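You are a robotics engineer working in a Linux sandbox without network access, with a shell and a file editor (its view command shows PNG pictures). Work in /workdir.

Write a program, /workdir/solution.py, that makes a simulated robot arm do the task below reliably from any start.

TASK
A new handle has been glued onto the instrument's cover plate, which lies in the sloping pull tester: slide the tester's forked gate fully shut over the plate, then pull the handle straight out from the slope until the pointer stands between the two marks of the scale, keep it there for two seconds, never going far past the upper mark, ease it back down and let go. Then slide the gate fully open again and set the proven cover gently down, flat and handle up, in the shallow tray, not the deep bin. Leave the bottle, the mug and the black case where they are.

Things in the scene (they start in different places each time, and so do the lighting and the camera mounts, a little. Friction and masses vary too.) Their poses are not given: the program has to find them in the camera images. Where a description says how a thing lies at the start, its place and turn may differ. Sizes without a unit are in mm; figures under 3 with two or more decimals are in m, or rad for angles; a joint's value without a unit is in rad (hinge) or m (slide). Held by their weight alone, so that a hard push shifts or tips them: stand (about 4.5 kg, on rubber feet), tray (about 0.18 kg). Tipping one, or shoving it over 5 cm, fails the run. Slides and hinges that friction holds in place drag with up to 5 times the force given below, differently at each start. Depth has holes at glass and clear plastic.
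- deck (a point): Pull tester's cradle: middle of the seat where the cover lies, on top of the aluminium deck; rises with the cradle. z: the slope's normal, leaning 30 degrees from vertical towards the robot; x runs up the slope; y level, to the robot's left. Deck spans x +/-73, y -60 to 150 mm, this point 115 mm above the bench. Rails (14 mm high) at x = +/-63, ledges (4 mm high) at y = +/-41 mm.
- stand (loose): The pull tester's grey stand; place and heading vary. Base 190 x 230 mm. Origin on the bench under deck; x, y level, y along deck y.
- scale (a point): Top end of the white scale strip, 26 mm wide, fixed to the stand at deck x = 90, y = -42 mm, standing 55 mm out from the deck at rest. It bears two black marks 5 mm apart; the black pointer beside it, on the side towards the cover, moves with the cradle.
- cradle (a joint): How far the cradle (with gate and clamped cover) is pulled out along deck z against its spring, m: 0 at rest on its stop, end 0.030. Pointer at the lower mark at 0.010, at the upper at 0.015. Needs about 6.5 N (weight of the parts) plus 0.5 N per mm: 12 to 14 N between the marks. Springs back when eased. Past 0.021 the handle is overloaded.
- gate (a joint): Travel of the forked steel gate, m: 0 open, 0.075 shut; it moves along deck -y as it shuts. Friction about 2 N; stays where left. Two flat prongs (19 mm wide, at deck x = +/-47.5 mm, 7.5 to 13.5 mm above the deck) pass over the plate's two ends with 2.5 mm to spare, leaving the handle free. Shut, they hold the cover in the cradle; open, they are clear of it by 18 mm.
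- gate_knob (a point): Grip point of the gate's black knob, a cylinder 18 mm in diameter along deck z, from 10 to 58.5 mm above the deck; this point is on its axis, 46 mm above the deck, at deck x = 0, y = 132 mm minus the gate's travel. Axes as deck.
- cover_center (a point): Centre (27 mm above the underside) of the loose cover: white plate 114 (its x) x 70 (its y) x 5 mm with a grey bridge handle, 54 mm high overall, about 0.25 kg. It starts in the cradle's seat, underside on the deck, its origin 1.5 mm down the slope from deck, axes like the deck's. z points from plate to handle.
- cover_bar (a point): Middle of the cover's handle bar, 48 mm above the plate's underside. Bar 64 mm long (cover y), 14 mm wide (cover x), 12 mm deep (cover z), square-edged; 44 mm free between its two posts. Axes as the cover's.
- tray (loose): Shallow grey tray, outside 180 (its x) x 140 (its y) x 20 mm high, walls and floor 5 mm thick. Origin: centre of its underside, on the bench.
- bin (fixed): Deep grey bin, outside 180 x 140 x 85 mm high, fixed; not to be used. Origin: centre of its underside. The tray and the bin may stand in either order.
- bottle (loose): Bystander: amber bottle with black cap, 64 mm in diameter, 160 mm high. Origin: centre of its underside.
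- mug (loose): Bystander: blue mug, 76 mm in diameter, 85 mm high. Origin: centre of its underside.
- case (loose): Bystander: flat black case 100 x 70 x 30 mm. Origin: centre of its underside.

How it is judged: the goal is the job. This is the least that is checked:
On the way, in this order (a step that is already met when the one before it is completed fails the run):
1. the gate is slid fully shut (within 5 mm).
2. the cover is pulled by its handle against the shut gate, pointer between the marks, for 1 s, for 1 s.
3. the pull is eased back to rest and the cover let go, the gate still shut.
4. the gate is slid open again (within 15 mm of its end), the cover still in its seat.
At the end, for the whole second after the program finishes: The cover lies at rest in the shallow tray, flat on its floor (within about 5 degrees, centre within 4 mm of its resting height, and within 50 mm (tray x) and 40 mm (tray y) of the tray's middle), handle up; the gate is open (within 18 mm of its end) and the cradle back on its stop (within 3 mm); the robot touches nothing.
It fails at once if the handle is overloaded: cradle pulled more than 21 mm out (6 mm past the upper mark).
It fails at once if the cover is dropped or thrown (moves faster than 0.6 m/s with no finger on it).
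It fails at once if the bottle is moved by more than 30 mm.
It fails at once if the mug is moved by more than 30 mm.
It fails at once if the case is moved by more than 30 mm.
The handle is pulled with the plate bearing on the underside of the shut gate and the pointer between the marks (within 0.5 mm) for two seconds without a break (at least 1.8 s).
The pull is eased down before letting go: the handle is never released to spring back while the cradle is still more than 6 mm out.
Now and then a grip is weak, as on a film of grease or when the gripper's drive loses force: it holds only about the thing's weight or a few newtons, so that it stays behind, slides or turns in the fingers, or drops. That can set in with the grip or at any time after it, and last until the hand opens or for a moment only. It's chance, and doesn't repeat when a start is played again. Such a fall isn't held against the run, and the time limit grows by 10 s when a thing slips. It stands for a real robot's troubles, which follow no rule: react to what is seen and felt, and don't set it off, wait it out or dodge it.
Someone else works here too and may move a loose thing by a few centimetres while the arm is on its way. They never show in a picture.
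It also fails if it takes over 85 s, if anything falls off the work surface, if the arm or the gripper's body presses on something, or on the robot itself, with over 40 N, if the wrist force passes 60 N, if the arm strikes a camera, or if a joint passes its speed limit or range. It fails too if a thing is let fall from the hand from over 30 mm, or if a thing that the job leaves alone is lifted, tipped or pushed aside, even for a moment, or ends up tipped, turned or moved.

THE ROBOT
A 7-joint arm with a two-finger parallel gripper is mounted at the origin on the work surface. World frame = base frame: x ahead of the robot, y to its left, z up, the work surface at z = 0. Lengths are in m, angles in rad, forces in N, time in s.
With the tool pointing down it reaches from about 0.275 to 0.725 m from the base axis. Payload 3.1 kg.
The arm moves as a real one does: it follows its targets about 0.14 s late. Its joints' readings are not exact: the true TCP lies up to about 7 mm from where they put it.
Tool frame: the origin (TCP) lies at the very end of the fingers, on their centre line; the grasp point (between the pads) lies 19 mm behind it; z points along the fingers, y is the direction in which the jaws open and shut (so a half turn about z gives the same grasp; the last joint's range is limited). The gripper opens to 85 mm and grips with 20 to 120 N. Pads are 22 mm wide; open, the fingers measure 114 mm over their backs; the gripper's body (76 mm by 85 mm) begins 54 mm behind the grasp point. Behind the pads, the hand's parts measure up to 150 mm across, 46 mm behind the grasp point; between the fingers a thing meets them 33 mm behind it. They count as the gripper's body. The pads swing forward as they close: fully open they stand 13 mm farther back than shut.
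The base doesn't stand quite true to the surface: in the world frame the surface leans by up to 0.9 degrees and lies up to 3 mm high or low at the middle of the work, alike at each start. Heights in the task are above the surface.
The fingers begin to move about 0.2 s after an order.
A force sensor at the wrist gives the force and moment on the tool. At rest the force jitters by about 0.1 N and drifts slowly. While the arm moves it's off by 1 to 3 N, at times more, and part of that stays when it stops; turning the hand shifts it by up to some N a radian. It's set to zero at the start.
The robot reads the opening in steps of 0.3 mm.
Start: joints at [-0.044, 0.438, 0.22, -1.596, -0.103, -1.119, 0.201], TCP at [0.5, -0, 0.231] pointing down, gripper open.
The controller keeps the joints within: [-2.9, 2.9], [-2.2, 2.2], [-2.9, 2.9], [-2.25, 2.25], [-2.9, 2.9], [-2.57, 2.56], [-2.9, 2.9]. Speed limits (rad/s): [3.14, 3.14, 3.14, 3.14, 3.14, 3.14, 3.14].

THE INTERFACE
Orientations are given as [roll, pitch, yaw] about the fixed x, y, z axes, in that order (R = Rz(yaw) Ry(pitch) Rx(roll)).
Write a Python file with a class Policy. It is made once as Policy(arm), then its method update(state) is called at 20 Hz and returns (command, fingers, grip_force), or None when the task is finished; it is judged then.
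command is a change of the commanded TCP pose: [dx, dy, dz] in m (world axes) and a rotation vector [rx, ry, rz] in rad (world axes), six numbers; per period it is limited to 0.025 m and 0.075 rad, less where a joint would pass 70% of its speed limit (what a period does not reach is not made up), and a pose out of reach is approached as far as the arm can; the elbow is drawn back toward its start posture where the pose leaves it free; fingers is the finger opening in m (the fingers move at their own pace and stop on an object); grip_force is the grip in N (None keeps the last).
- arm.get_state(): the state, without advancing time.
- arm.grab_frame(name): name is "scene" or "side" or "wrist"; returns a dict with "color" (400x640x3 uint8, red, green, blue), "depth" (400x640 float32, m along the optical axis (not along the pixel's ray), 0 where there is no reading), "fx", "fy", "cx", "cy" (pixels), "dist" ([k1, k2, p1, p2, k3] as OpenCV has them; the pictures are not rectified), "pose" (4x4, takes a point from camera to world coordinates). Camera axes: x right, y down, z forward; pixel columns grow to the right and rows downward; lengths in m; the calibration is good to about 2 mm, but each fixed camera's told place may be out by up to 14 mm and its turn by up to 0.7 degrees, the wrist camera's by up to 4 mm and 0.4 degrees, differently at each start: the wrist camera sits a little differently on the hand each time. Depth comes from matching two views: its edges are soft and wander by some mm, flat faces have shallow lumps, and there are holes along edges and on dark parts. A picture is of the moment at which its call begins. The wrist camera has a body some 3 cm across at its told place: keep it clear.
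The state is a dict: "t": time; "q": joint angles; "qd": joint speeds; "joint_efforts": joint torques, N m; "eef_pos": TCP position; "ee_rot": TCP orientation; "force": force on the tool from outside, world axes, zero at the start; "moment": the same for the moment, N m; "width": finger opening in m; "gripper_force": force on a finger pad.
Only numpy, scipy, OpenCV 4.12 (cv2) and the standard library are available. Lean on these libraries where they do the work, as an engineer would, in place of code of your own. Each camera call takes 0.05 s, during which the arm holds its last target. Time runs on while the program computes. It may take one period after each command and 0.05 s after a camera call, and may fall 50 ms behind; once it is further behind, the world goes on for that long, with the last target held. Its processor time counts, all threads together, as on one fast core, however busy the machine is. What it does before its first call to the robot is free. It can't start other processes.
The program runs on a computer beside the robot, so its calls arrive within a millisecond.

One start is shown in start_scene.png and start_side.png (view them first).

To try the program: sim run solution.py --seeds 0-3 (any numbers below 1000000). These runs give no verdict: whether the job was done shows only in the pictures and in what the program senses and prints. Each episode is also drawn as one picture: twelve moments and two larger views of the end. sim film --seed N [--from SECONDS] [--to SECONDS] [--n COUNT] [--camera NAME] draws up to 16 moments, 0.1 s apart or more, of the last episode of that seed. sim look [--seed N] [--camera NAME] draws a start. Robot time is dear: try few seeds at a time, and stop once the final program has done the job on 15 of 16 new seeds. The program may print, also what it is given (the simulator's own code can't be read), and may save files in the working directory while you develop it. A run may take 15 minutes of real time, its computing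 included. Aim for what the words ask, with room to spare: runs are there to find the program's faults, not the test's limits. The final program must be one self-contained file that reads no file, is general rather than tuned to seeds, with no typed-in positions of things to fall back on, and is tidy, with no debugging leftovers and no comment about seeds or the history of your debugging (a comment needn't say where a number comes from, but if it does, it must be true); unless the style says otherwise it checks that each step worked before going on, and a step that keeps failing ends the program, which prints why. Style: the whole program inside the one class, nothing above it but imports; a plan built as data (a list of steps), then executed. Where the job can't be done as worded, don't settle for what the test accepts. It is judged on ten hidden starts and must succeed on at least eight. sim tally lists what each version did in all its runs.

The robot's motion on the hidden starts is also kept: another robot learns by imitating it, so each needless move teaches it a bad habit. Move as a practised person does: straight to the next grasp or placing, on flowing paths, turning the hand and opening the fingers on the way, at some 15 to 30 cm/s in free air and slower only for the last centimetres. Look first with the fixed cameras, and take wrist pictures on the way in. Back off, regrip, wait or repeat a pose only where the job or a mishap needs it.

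View /workdir/start_scene.png

View /workdir/start_side.png

```bash
cd /workdir; ls -la; sim --help; sim run --help; sim look --help; sim film --help; nproc; python3 -c "import matplotlib; print(matplotlib.__version__)"; python3 --version
```

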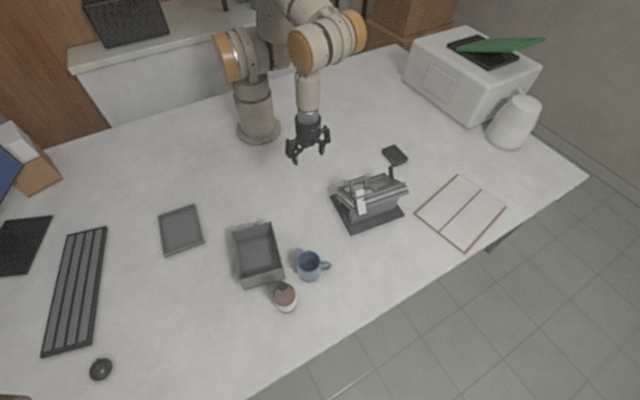

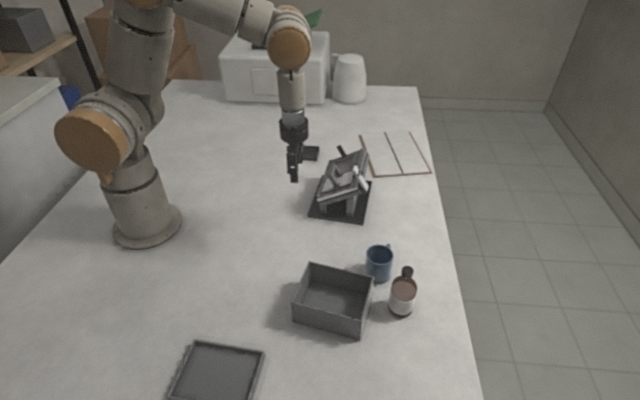

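```text
total 632
drwxr-xr-x  3 agent agent   4096 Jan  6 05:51 .
drwxr-xr-x 23 root  root    4096 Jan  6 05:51 ..
drwxr-xr-x  2 agent agent   4096 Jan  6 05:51 pics
-rw-r--r--  1 agent agent 329898 Jan  1  1970 start_scene.png
-rw-r--r--  1 agent agent 301593 Jan  1  1970 start_side.png
usage: sim [-h] {run,look,film,tally} ...

positional arguments:
  {run,look,film,tally}

options:
  -h, --help            show this help message and exit
usage: sim run [-h] [--seeds SEEDS] [--film] program

positional arguments:
  program

options:
  -h, --help     show this help message and exit
  --seeds SEEDS
  --film
usage: sim look [-h] [--seed SEED] [--camera CAMERA]

options:
  -h, --help       show this help message and exit
  --seed SEED
  --camera CAMERA
usage: sim film [-h] [--seed SEED] [--from START] [--to STOP] [--n N]
                [--camera CAMERA]

options:
  -h, --help       show this help message and exit
  --seed SEED
  --from START
  --to STOP
  --n N
  --camera CAMERA
4
Python 3.13.15
Traceback (most recent call last):
  File "<string>", line 1, in <module>
    import matplotlib; print(matplotlib.__version__)
    ^^^^^^^^^^^^^^^^^
ModuleNotFoundError: No module named 'matplotlib'
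```

```bash
cd /workdir; for s in 0 1 2; do sim look --seed $s; done; sim look --seed 0 --camera wrist; ls pics; python3 -c "import cv2,scipy,numpy; print(cv2.__version__,scipy.__version__,numpy.__version__)"
```

```text
picture: /workdir/pics/look_1.png
picture: /workdir/pics/look_2.png
picture: /workdir/pics/look_3.png
picture: /workdir/pics/look_4.png
look_1.png
look_2.png
look_3.png
look_4.png
4.12.0 1.16.1 2.3.5
```

View /workdir/pics/look_1.png

View /workdir/pics/look_2.png

View /workdir/pics/look_3.png

View /workdir/pics/look_4.png

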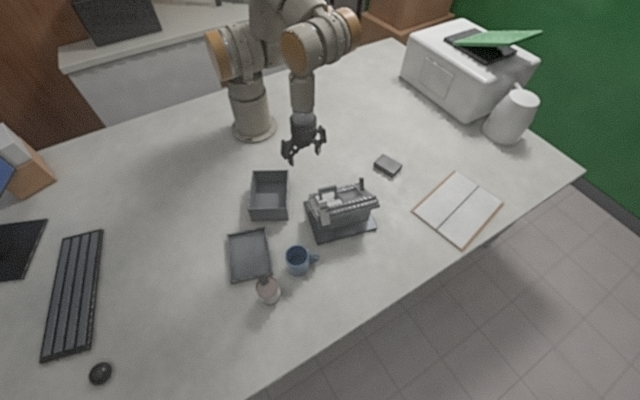

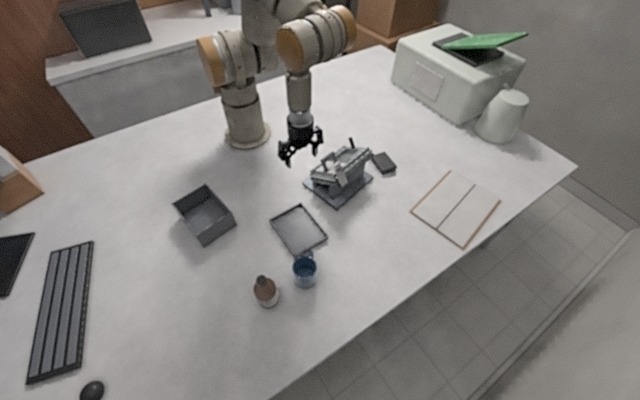

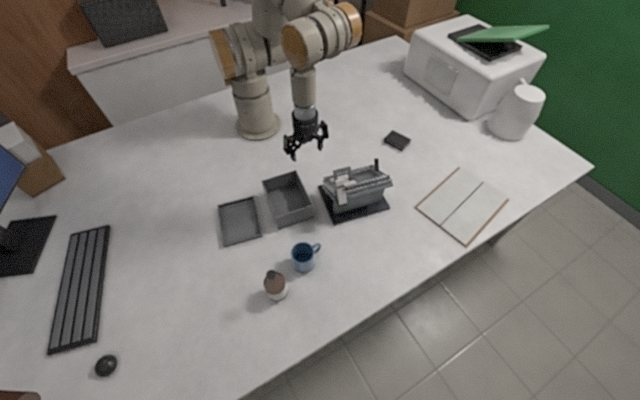

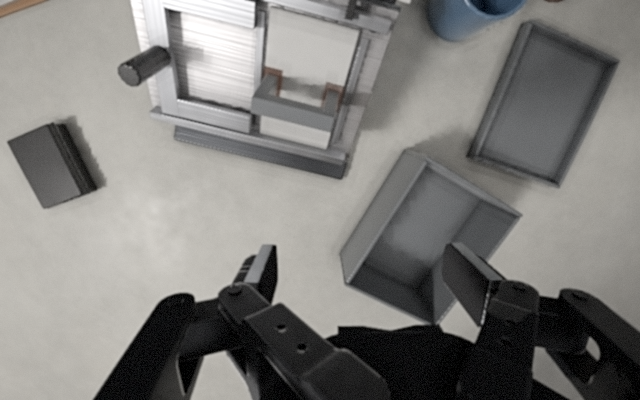

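```bash
cd /workdir; mkdir -p data; cat > probe.py <<'E'
import numpy as np, pickle, time, os
class Policy:
    def __init__(s, arm):
        s.arm=arm
    def update(s, st):
        d={n:s.arm.grab_frame(n) for n in ("scene","side","wrist")}
        d['st']=st
        k=len([f for f in os.listdir('/workdir/data') if f.startswith('p')])
        pickle.dump(d,open(f'/workdir/data/p{k}_{os.getpid()}.pkl','wb'))
        print(k,os.getpid(),st)
        for n in ("scene","side","wrist"): print(n,{a:b for a,b in d[n].items() if a not in('color','depth')})
        return None
E
time sim run probe.py --seeds 0-0; ls data pics
```

```text
seed 0: ran (1.45 s)
  peaks (forces smoothed over 0.04 s; joint_speed as a share of its limit): {'wrist_N': 0.23, 'joint_speed': 0.0}
  printed:
    0 1121 {'t': 0.0, 'q': array([-0.04355795,  0.43797394,  0.22066069, -1.59583661, -0.10167044,
           -1.11940076,  0.20130423]), 'qd': array([-0.00337034, -0.00111776, -0.00311864,  0.00103039, -0.00022889,
            0.00071232,  0.00023219]), 'joint_efforts': array([-6.55530206e-01, -8.83349949e+01, -3.53157040e+00,  3.04463299e+01,
           -1.89080979e+00,  7.22268497e-03,  1.28016061e-02]), 'eef_pos': array([0.49988233, 0.00091674, 0.23109196]), 'ee_rot': array([-3.14014399e+00,  4.60290084e-04,  4.39592489e-04]), 'force': array([0., 0., 0.]), 'moment': array([-0.00160873, -0.00104058, -0.00241978]), 'gripper_force': 0.0, 'width': 0.085316}
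    scene {'fx': 284.67173852757713, 'fy': 284.67173852757713, 'cx': 314.6536504108353, 'cy': 198.42978420556187, 'dist': array([-0.03124892,  0.        ,  0.        ,  0.        ,  0.        ]), 'pose': array([[ 0.51008653,  0.70439887, -0.49359292,  1.05083707],
           [ 0.86000195, -0.40804606,  0.30642301, -0.3008693 ],
           [ 0.01443537, -0.58079312, -0.8139232 ,  0.92596872],
           [ 0.        ,  0.        ,  0.        ,  1.        ]])}
    side {'fx': 390.09373923753446, 'fy': 390.09373923753446, 'cx': 318.9043888877395, 'cy': 197.3135093420674, 'dist': array([0.01145956, 0.        , 0.        , 0.        , 0.        ]), 'pose': array([[ 0.99375995,  0.07866218, -0.07907857,  0.67662557],
           [ 0.11125005, -0.64793374,  0.75352856, -0.87313108],
           [ 0.00803653, -0.757624  , -0.65264177,  0.87779076],
           [ 0.        ,  0.        ,  0.        ,  1.        ]])}
    wrist {'fx': 276.11402206245526, 'fy': 276.11402206245526, 'cx': 322.5715398512473, 'cy': 196.55961161736886, 'dist': array([-0.04692292,  0.        ,  0.        ,  0.        ,  0.        ]), 'pose': array([[ 8.05545422e-04, -9.64231371e-01, -2.65060775e-01,
             5.66565354e-01],
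           [-9.99997640e-01, -1.31154069e-03,  1.73199961e-03,
             2.01698195e-02],
           [-2.01768636e-03,  2.65058754e-01, -9.64230152e-01,
             3.73379966e-01],
           [ 0.00000000e+00,  0.00000000e+00,  0.00000000e+00,
             1.00000000e+00]])}
1 run
data:
p0_1121.pkl

pics:
look_1.png
look_2.png
look_3.png
look_4.png

real	0m6.982s
user	0m0.069s
sys	0m0.028s
```

```bash
cd /workdir; cat > probe.py <<'E'
import numpy as np, pickle, time, os
class Policy:
    def __init__(s, arm):
        s.arm=arm
    def update(s, st):
        d={n:s.arm.grab_frame(n) for n in ("scene","side","wrist")}
        d['st']=st
        f=f'/workdir/data/p_{d["scene"]["fx"]:.3f}.pkl'
        pickle.dump(d,open(f,'wb'))
        print(f)
        return None
E
rm data/*; sim run probe.py --seeds 0-11 | grep -E "seed|data" > probe.log; cat probe.log
python3 - <<'E'
import re,os
t=open('/workdir/probe.log').read()
for s,f in re.findall(r'seed (\d+):.*\n\s*(\S+)',t): os.rename(f,f'/workdir/data/s{s}.pkl')
import pickle,cv2,numpy as np
for cam in ('scene','side','wrist'):
    im=[pickle.load(open(f'/workdir/data/s{s}.pkl','rb'))[cam]['color'][...,::-1] for s in range(12)]
    cv2.imwrite(f'/workdir/pics/m_{cam}.png',np.vstack([np.hstack(im[i:i+3]) for i in range(0,12,3)]))
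E
```

View /workdir/pics/m_wrist.png

View /workdir/pics/m_side.png

View /workdir/pics/m_scene.png

```text
seed 0: ran (1.45 s)
    /workdir/data/p_284.672.pkl
seed 1: ran (1.45 s)
    /workdir/data/p_284.672.pkl
seed 2: ran (1.45 s)
    /workdir/data/p_284.672.pkl
seed 3: ran (1.45 s)
    /workdir/data/p_284.672.pkl
seed 4: ran (1.45 s)
    /workdir/data/p_284.672.pkl
seed 5: ran (1.45 s)
    /workdir/data/p_284.672.pkl
seed 6: ran (1.45 s)
    /workdir/data/p_284.672.pkl
seed 7: ran (1.45 s)
    /workdir/data/p_284.672.pkl
seed 8: ran (1.45 s)
    /workdir/data/p_284.672.pkl
seed 9: ran (1.45 s)
    /workdir/data/p_284.672.pkl
seed 10: ran (1.45 s)
    /workdir/data/p_284.672.pkl
seed 11: ran (1.45 s)
    /workdir/data/p_284.672.pkl
Traceback (most recent call last):
  File "<stdin>", line 3, in <module>
FileNotFoundError: [Errno 2] No such file or directory: '/workdir/data/p_284.672.pkl' -> '/workdir/data/s1.pkl'
```

```text
The path /workdir/pics/m_wrist.png does not exist. Please provide a valid path.
```

```text
The path /workdir/pics/m_side.png does not exist. Please provide a valid path.
```

```text
The path /workdir/pics/m_scene.png does not exist. Please provide a valid path.
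```

```bash
cd /workdir; sed -i 's/{d\["scene"\]\["fx"\]:.3f}/{d["scene"]["pose"][0,3]:.7f}_{d["side"]["pose"][0,3]:.7f}_{time.time():.2f}/' probe.py
mv data/s0.pkl data/s11.pkl; sim run probe.py --seeds 0-10 | grep -E "seed|data" > probe.log
python3 - <<'E'
import re,os
t=open('/workdir/probe.log').read()
for s,f in re.findall(r'seed (\d+):.*\n\s*(\S+)',t): os.rename(f,f'/workdir/data/s{s}.pkl')
import pickle,cv2,numpy as np
for cam in ('scene','side','wrist'):
    im=[pickle.load(open(f'/workdir/data/s{s}.pkl','rb'))[cam]['color'][...,::-1] for s in range(12)]
    cv2.imwrite(f'/workdir/pics/m_{cam}.png',np.vstack([np.hstack(im[i:i+3]) for i in range(0,12,3)]))
E
```

View /workdir/pics/m_wrist.png

View /workdir/pics/m_side.png

View /workdir/pics/m_scene.png

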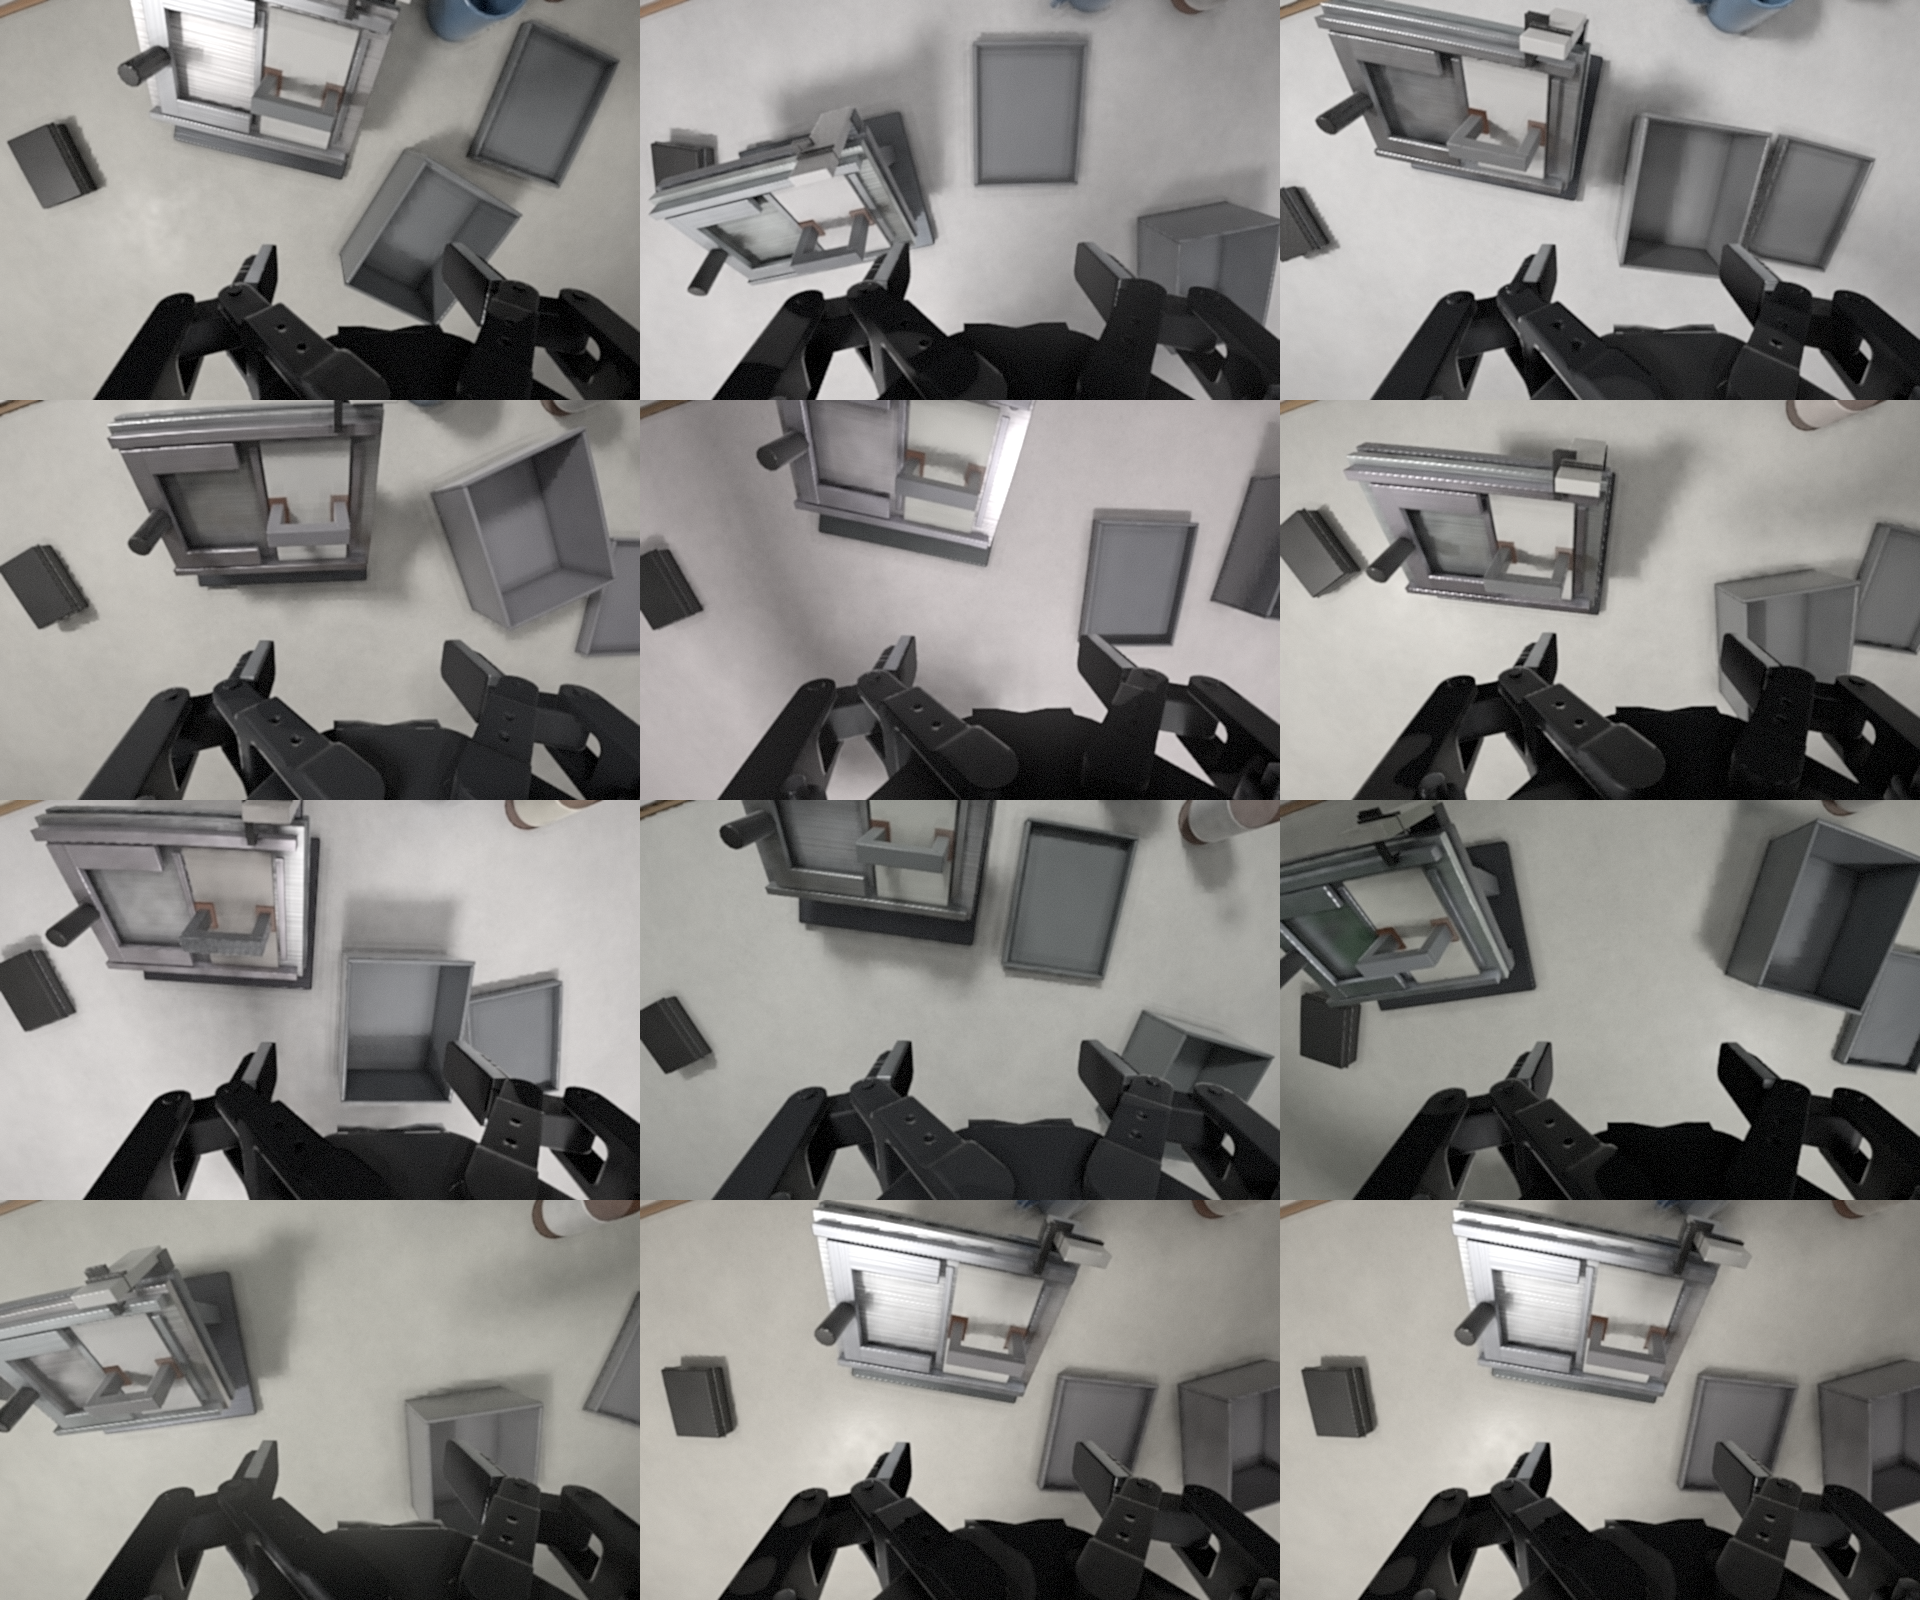

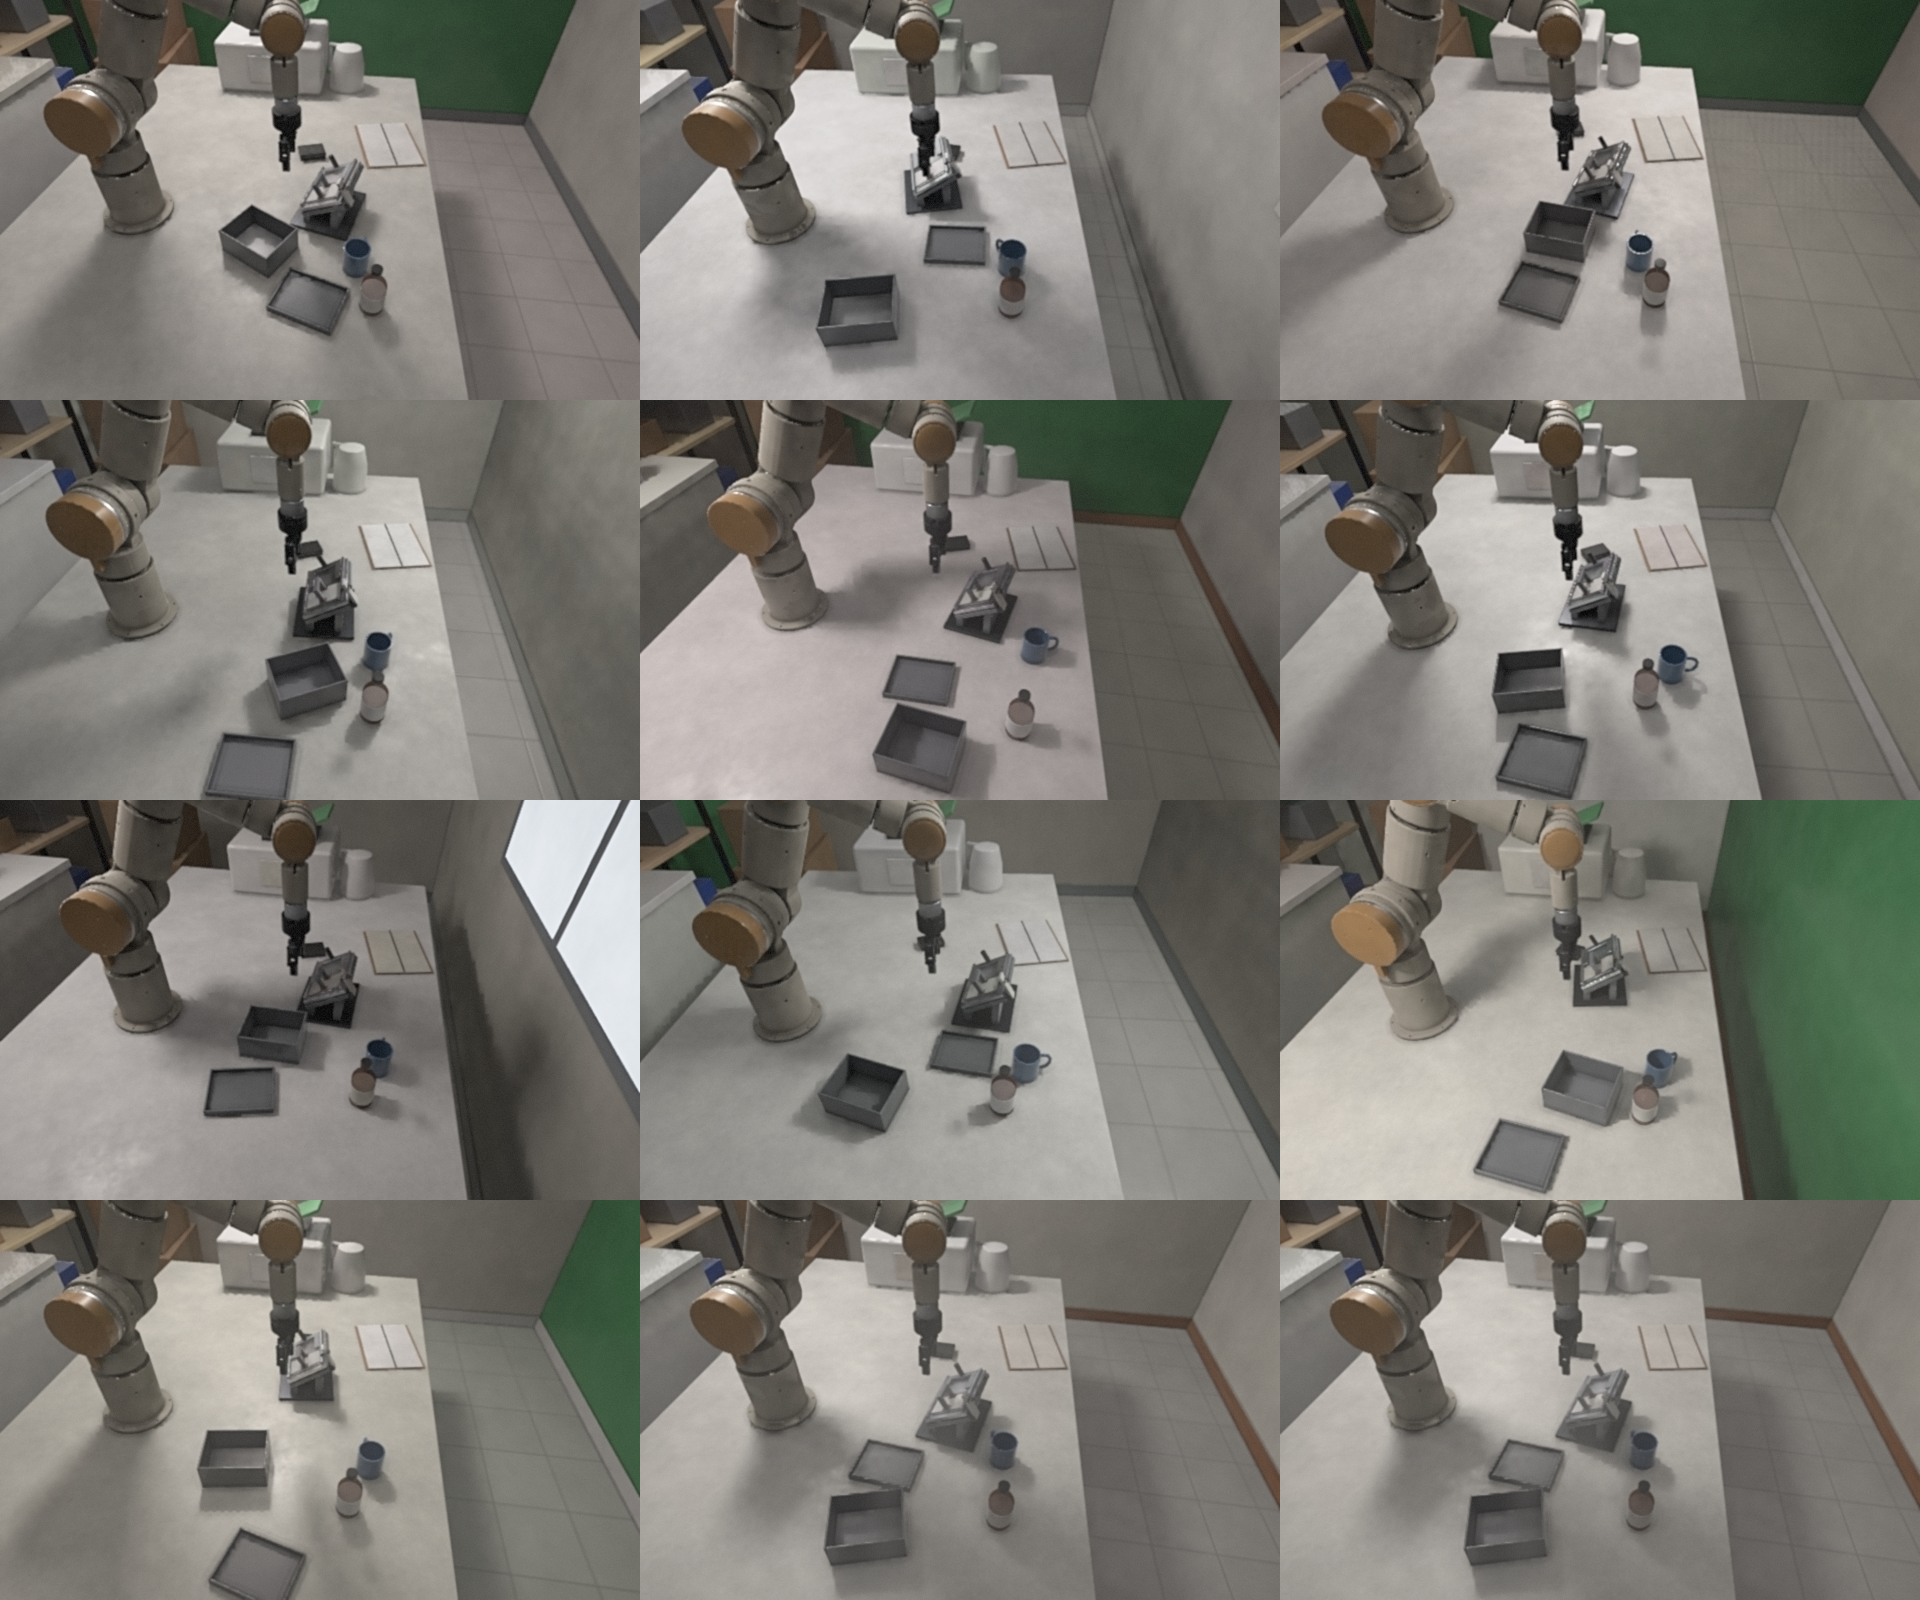

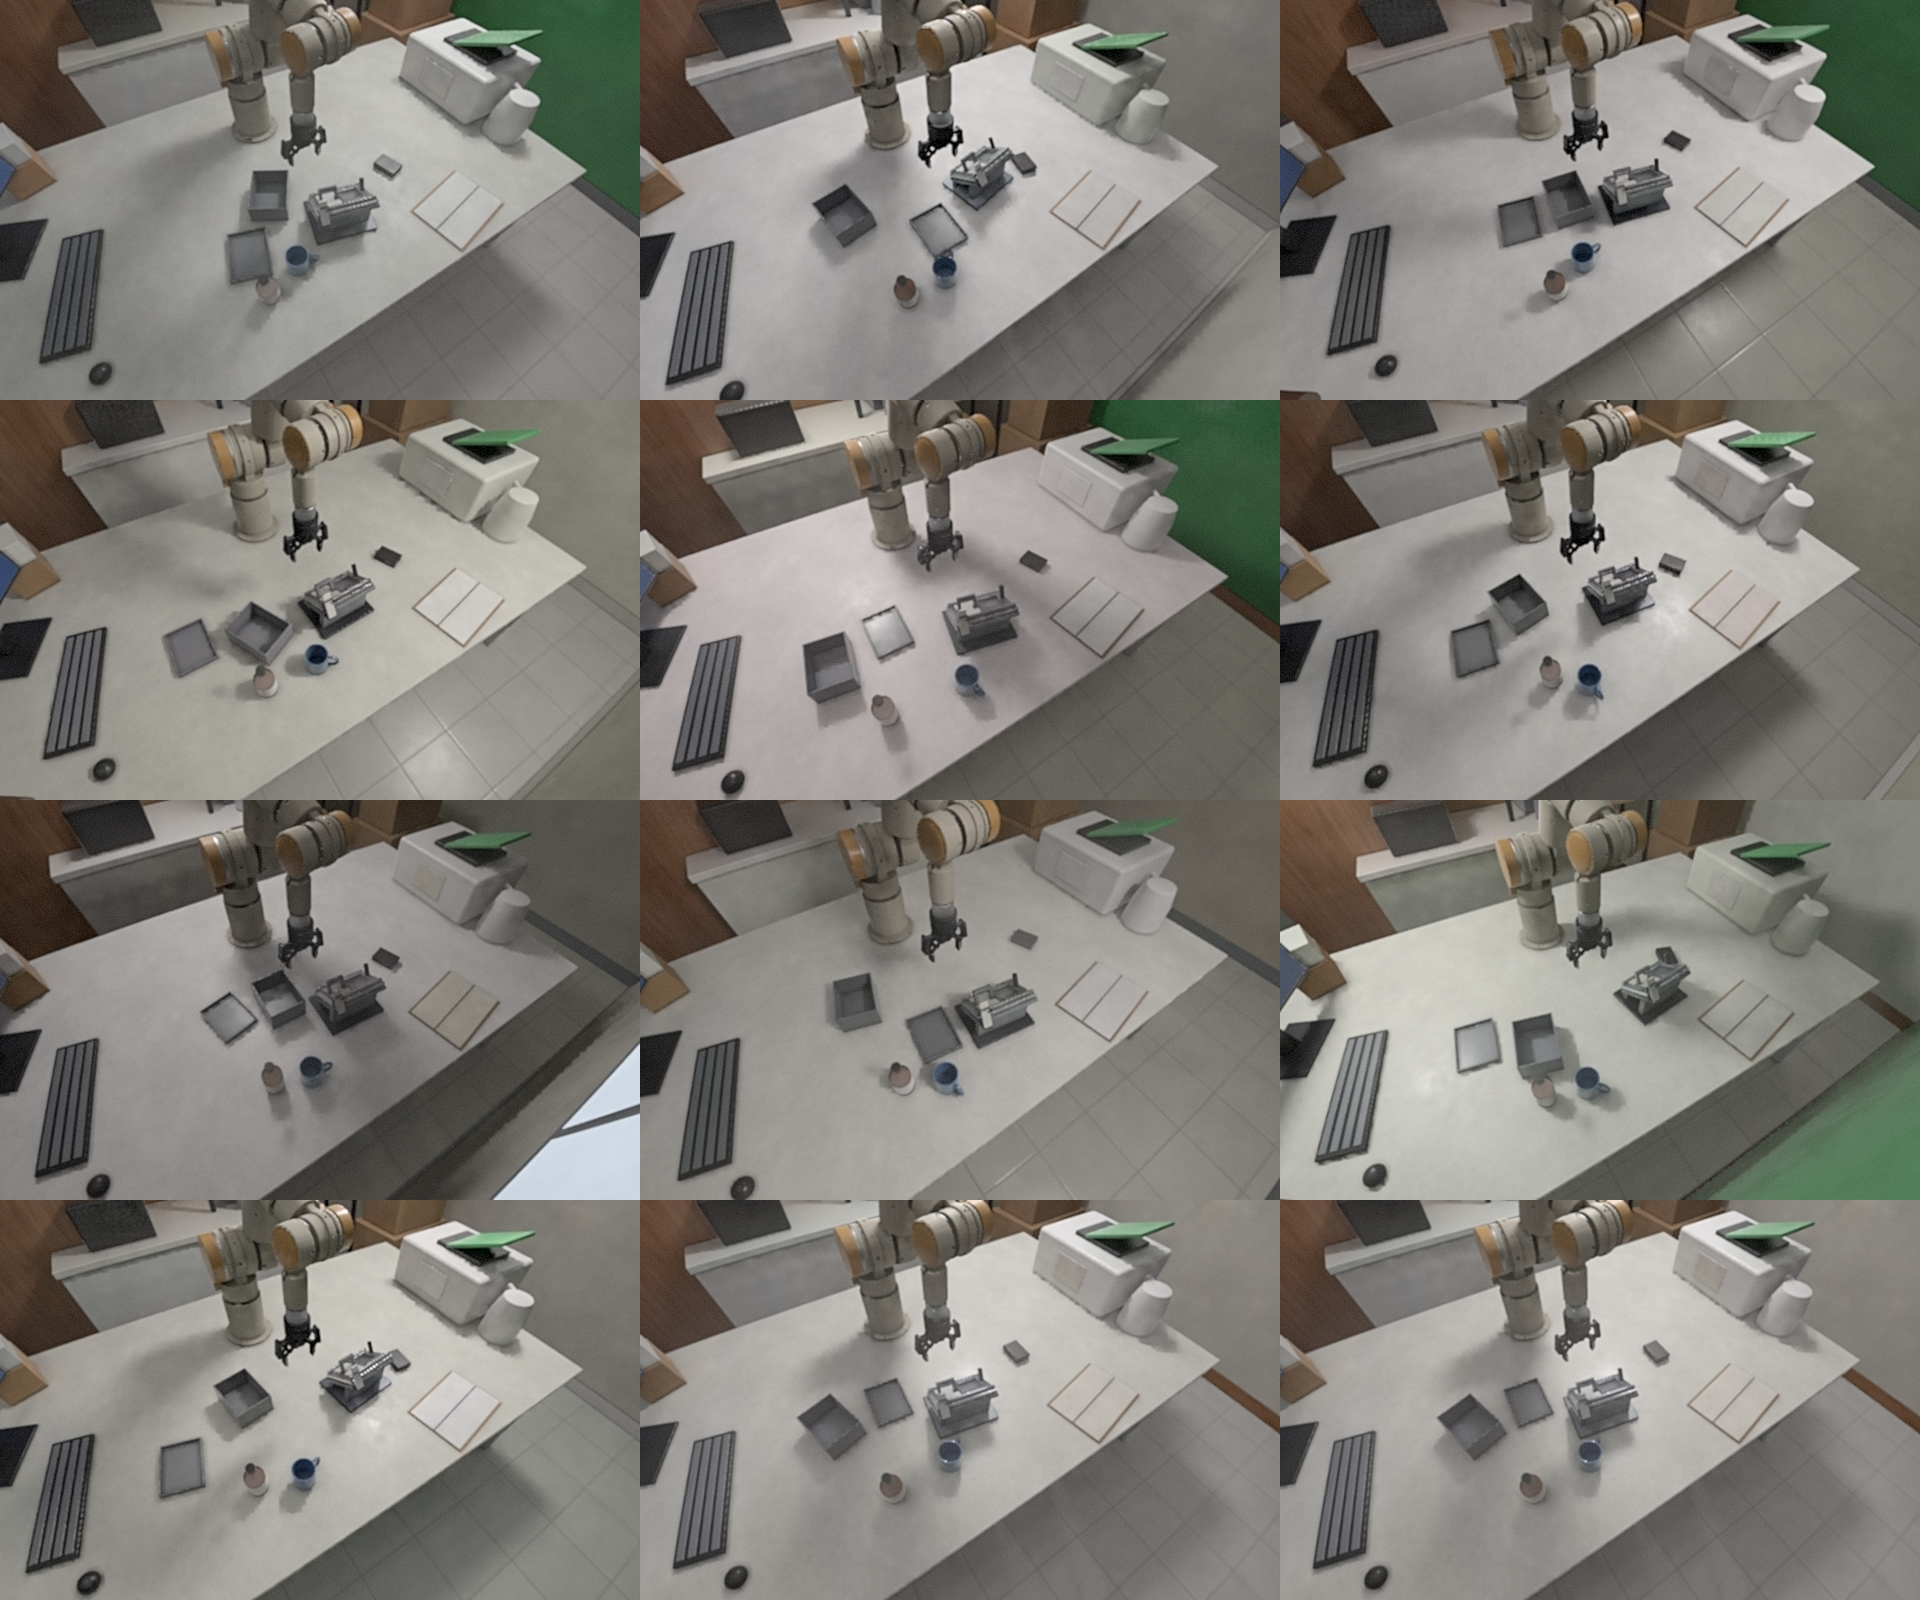

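```bash
cd /workdir; rm data/s11.pkl; cat > util.py <<'E'
import pickle,cv2,numpy as np
from scipy.spatial.transform import Rotation as Rot
def load(s): return pickle.load(open(f'/workdir/data/s{s}.pkl','rb'))
def rays(f):
    u,v=np.meshgrid(np.arange(640.),np.arange(400.))
    K=np.array([[f['fx'],0,f['cx']],[0,f['fy'],f['cy']],[0,0,1]])
    n=cv2.undistortPoints(np.stack([u,v],-1).reshape(-1,1,2),K,np.array(f['dist'])).reshape(400,640,2)
    return np.dstack([n,np.ones((400,640))])
def cloud(f):
    P=rays(f)*f['depth'][...,None]
    return P@f['pose'][:3,:3].T+f['pose'][:3,3], f['depth']>0
def cmap(a,lo,hi,ok=None):
    im=cv2.applyColorMap(np.clip((a-lo)/(hi-lo)*255,0,255).astype(np.uint8),cv2.COLORMAP_TURBO)
    if ok is not None: im[~ok]=0
    return im
E
python3 - <<'E'
from util import *
rows=[]
for s in (0,5,9):
    d=load(s); r=[]
    for c in ('scene','side','wrist'):
        P,ok=cloud(d[c]); r.append(cmap(P[...,2],-.02,.2,ok))
        m=ok&(abs(P[...,2])<.02)&(P[...,0]>.25)&(P[...,0]<.8)&(abs(P[...,1])<.5)
        Q=P[m]
        for i in range(5):
            A=np.c_[Q[:,:2]-[.5,0],np.ones(len(Q))];co=np.linalg.lstsq(A,Q[:,2],rcond=None)[0];e=Q[:,2]-A@co;Q=Q[abs(e)<2.5*e.std()]
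        print(s,c,co.round(4),e.std())
    rows.append(np.hstack(r))
cv2.imwrite('pics/a.png',np.vstack(rows))
E
```

View /workdir/pics/a.png

```text
0 scene [-0.002   0.014   0.0127] 0.0022772545869901447
0 side [-0.0035  0.0123 -0.0025] 0.002706913770294234
0 wrist [-0.0051  0.0138 -0.0053] 0.0015812400782921109
5 scene [-0.001   0.0013  0.004 ] 0.0025255085937414164
5 side [0.0055 0.0114 0.0031] 0.002932074630840074
5 wrist [-0.0045  0.009  -0.0092] 0.0008264426448900099
9 scene [ 0.0085  0.0161 -0.0055] 0.002553263977761174
9 side [-0.002   0.0145 -0.0057] 0.0028132338579735226
9 wrist [-0.0006  0.0084 -0.0058] 0.0007864669969688468
```

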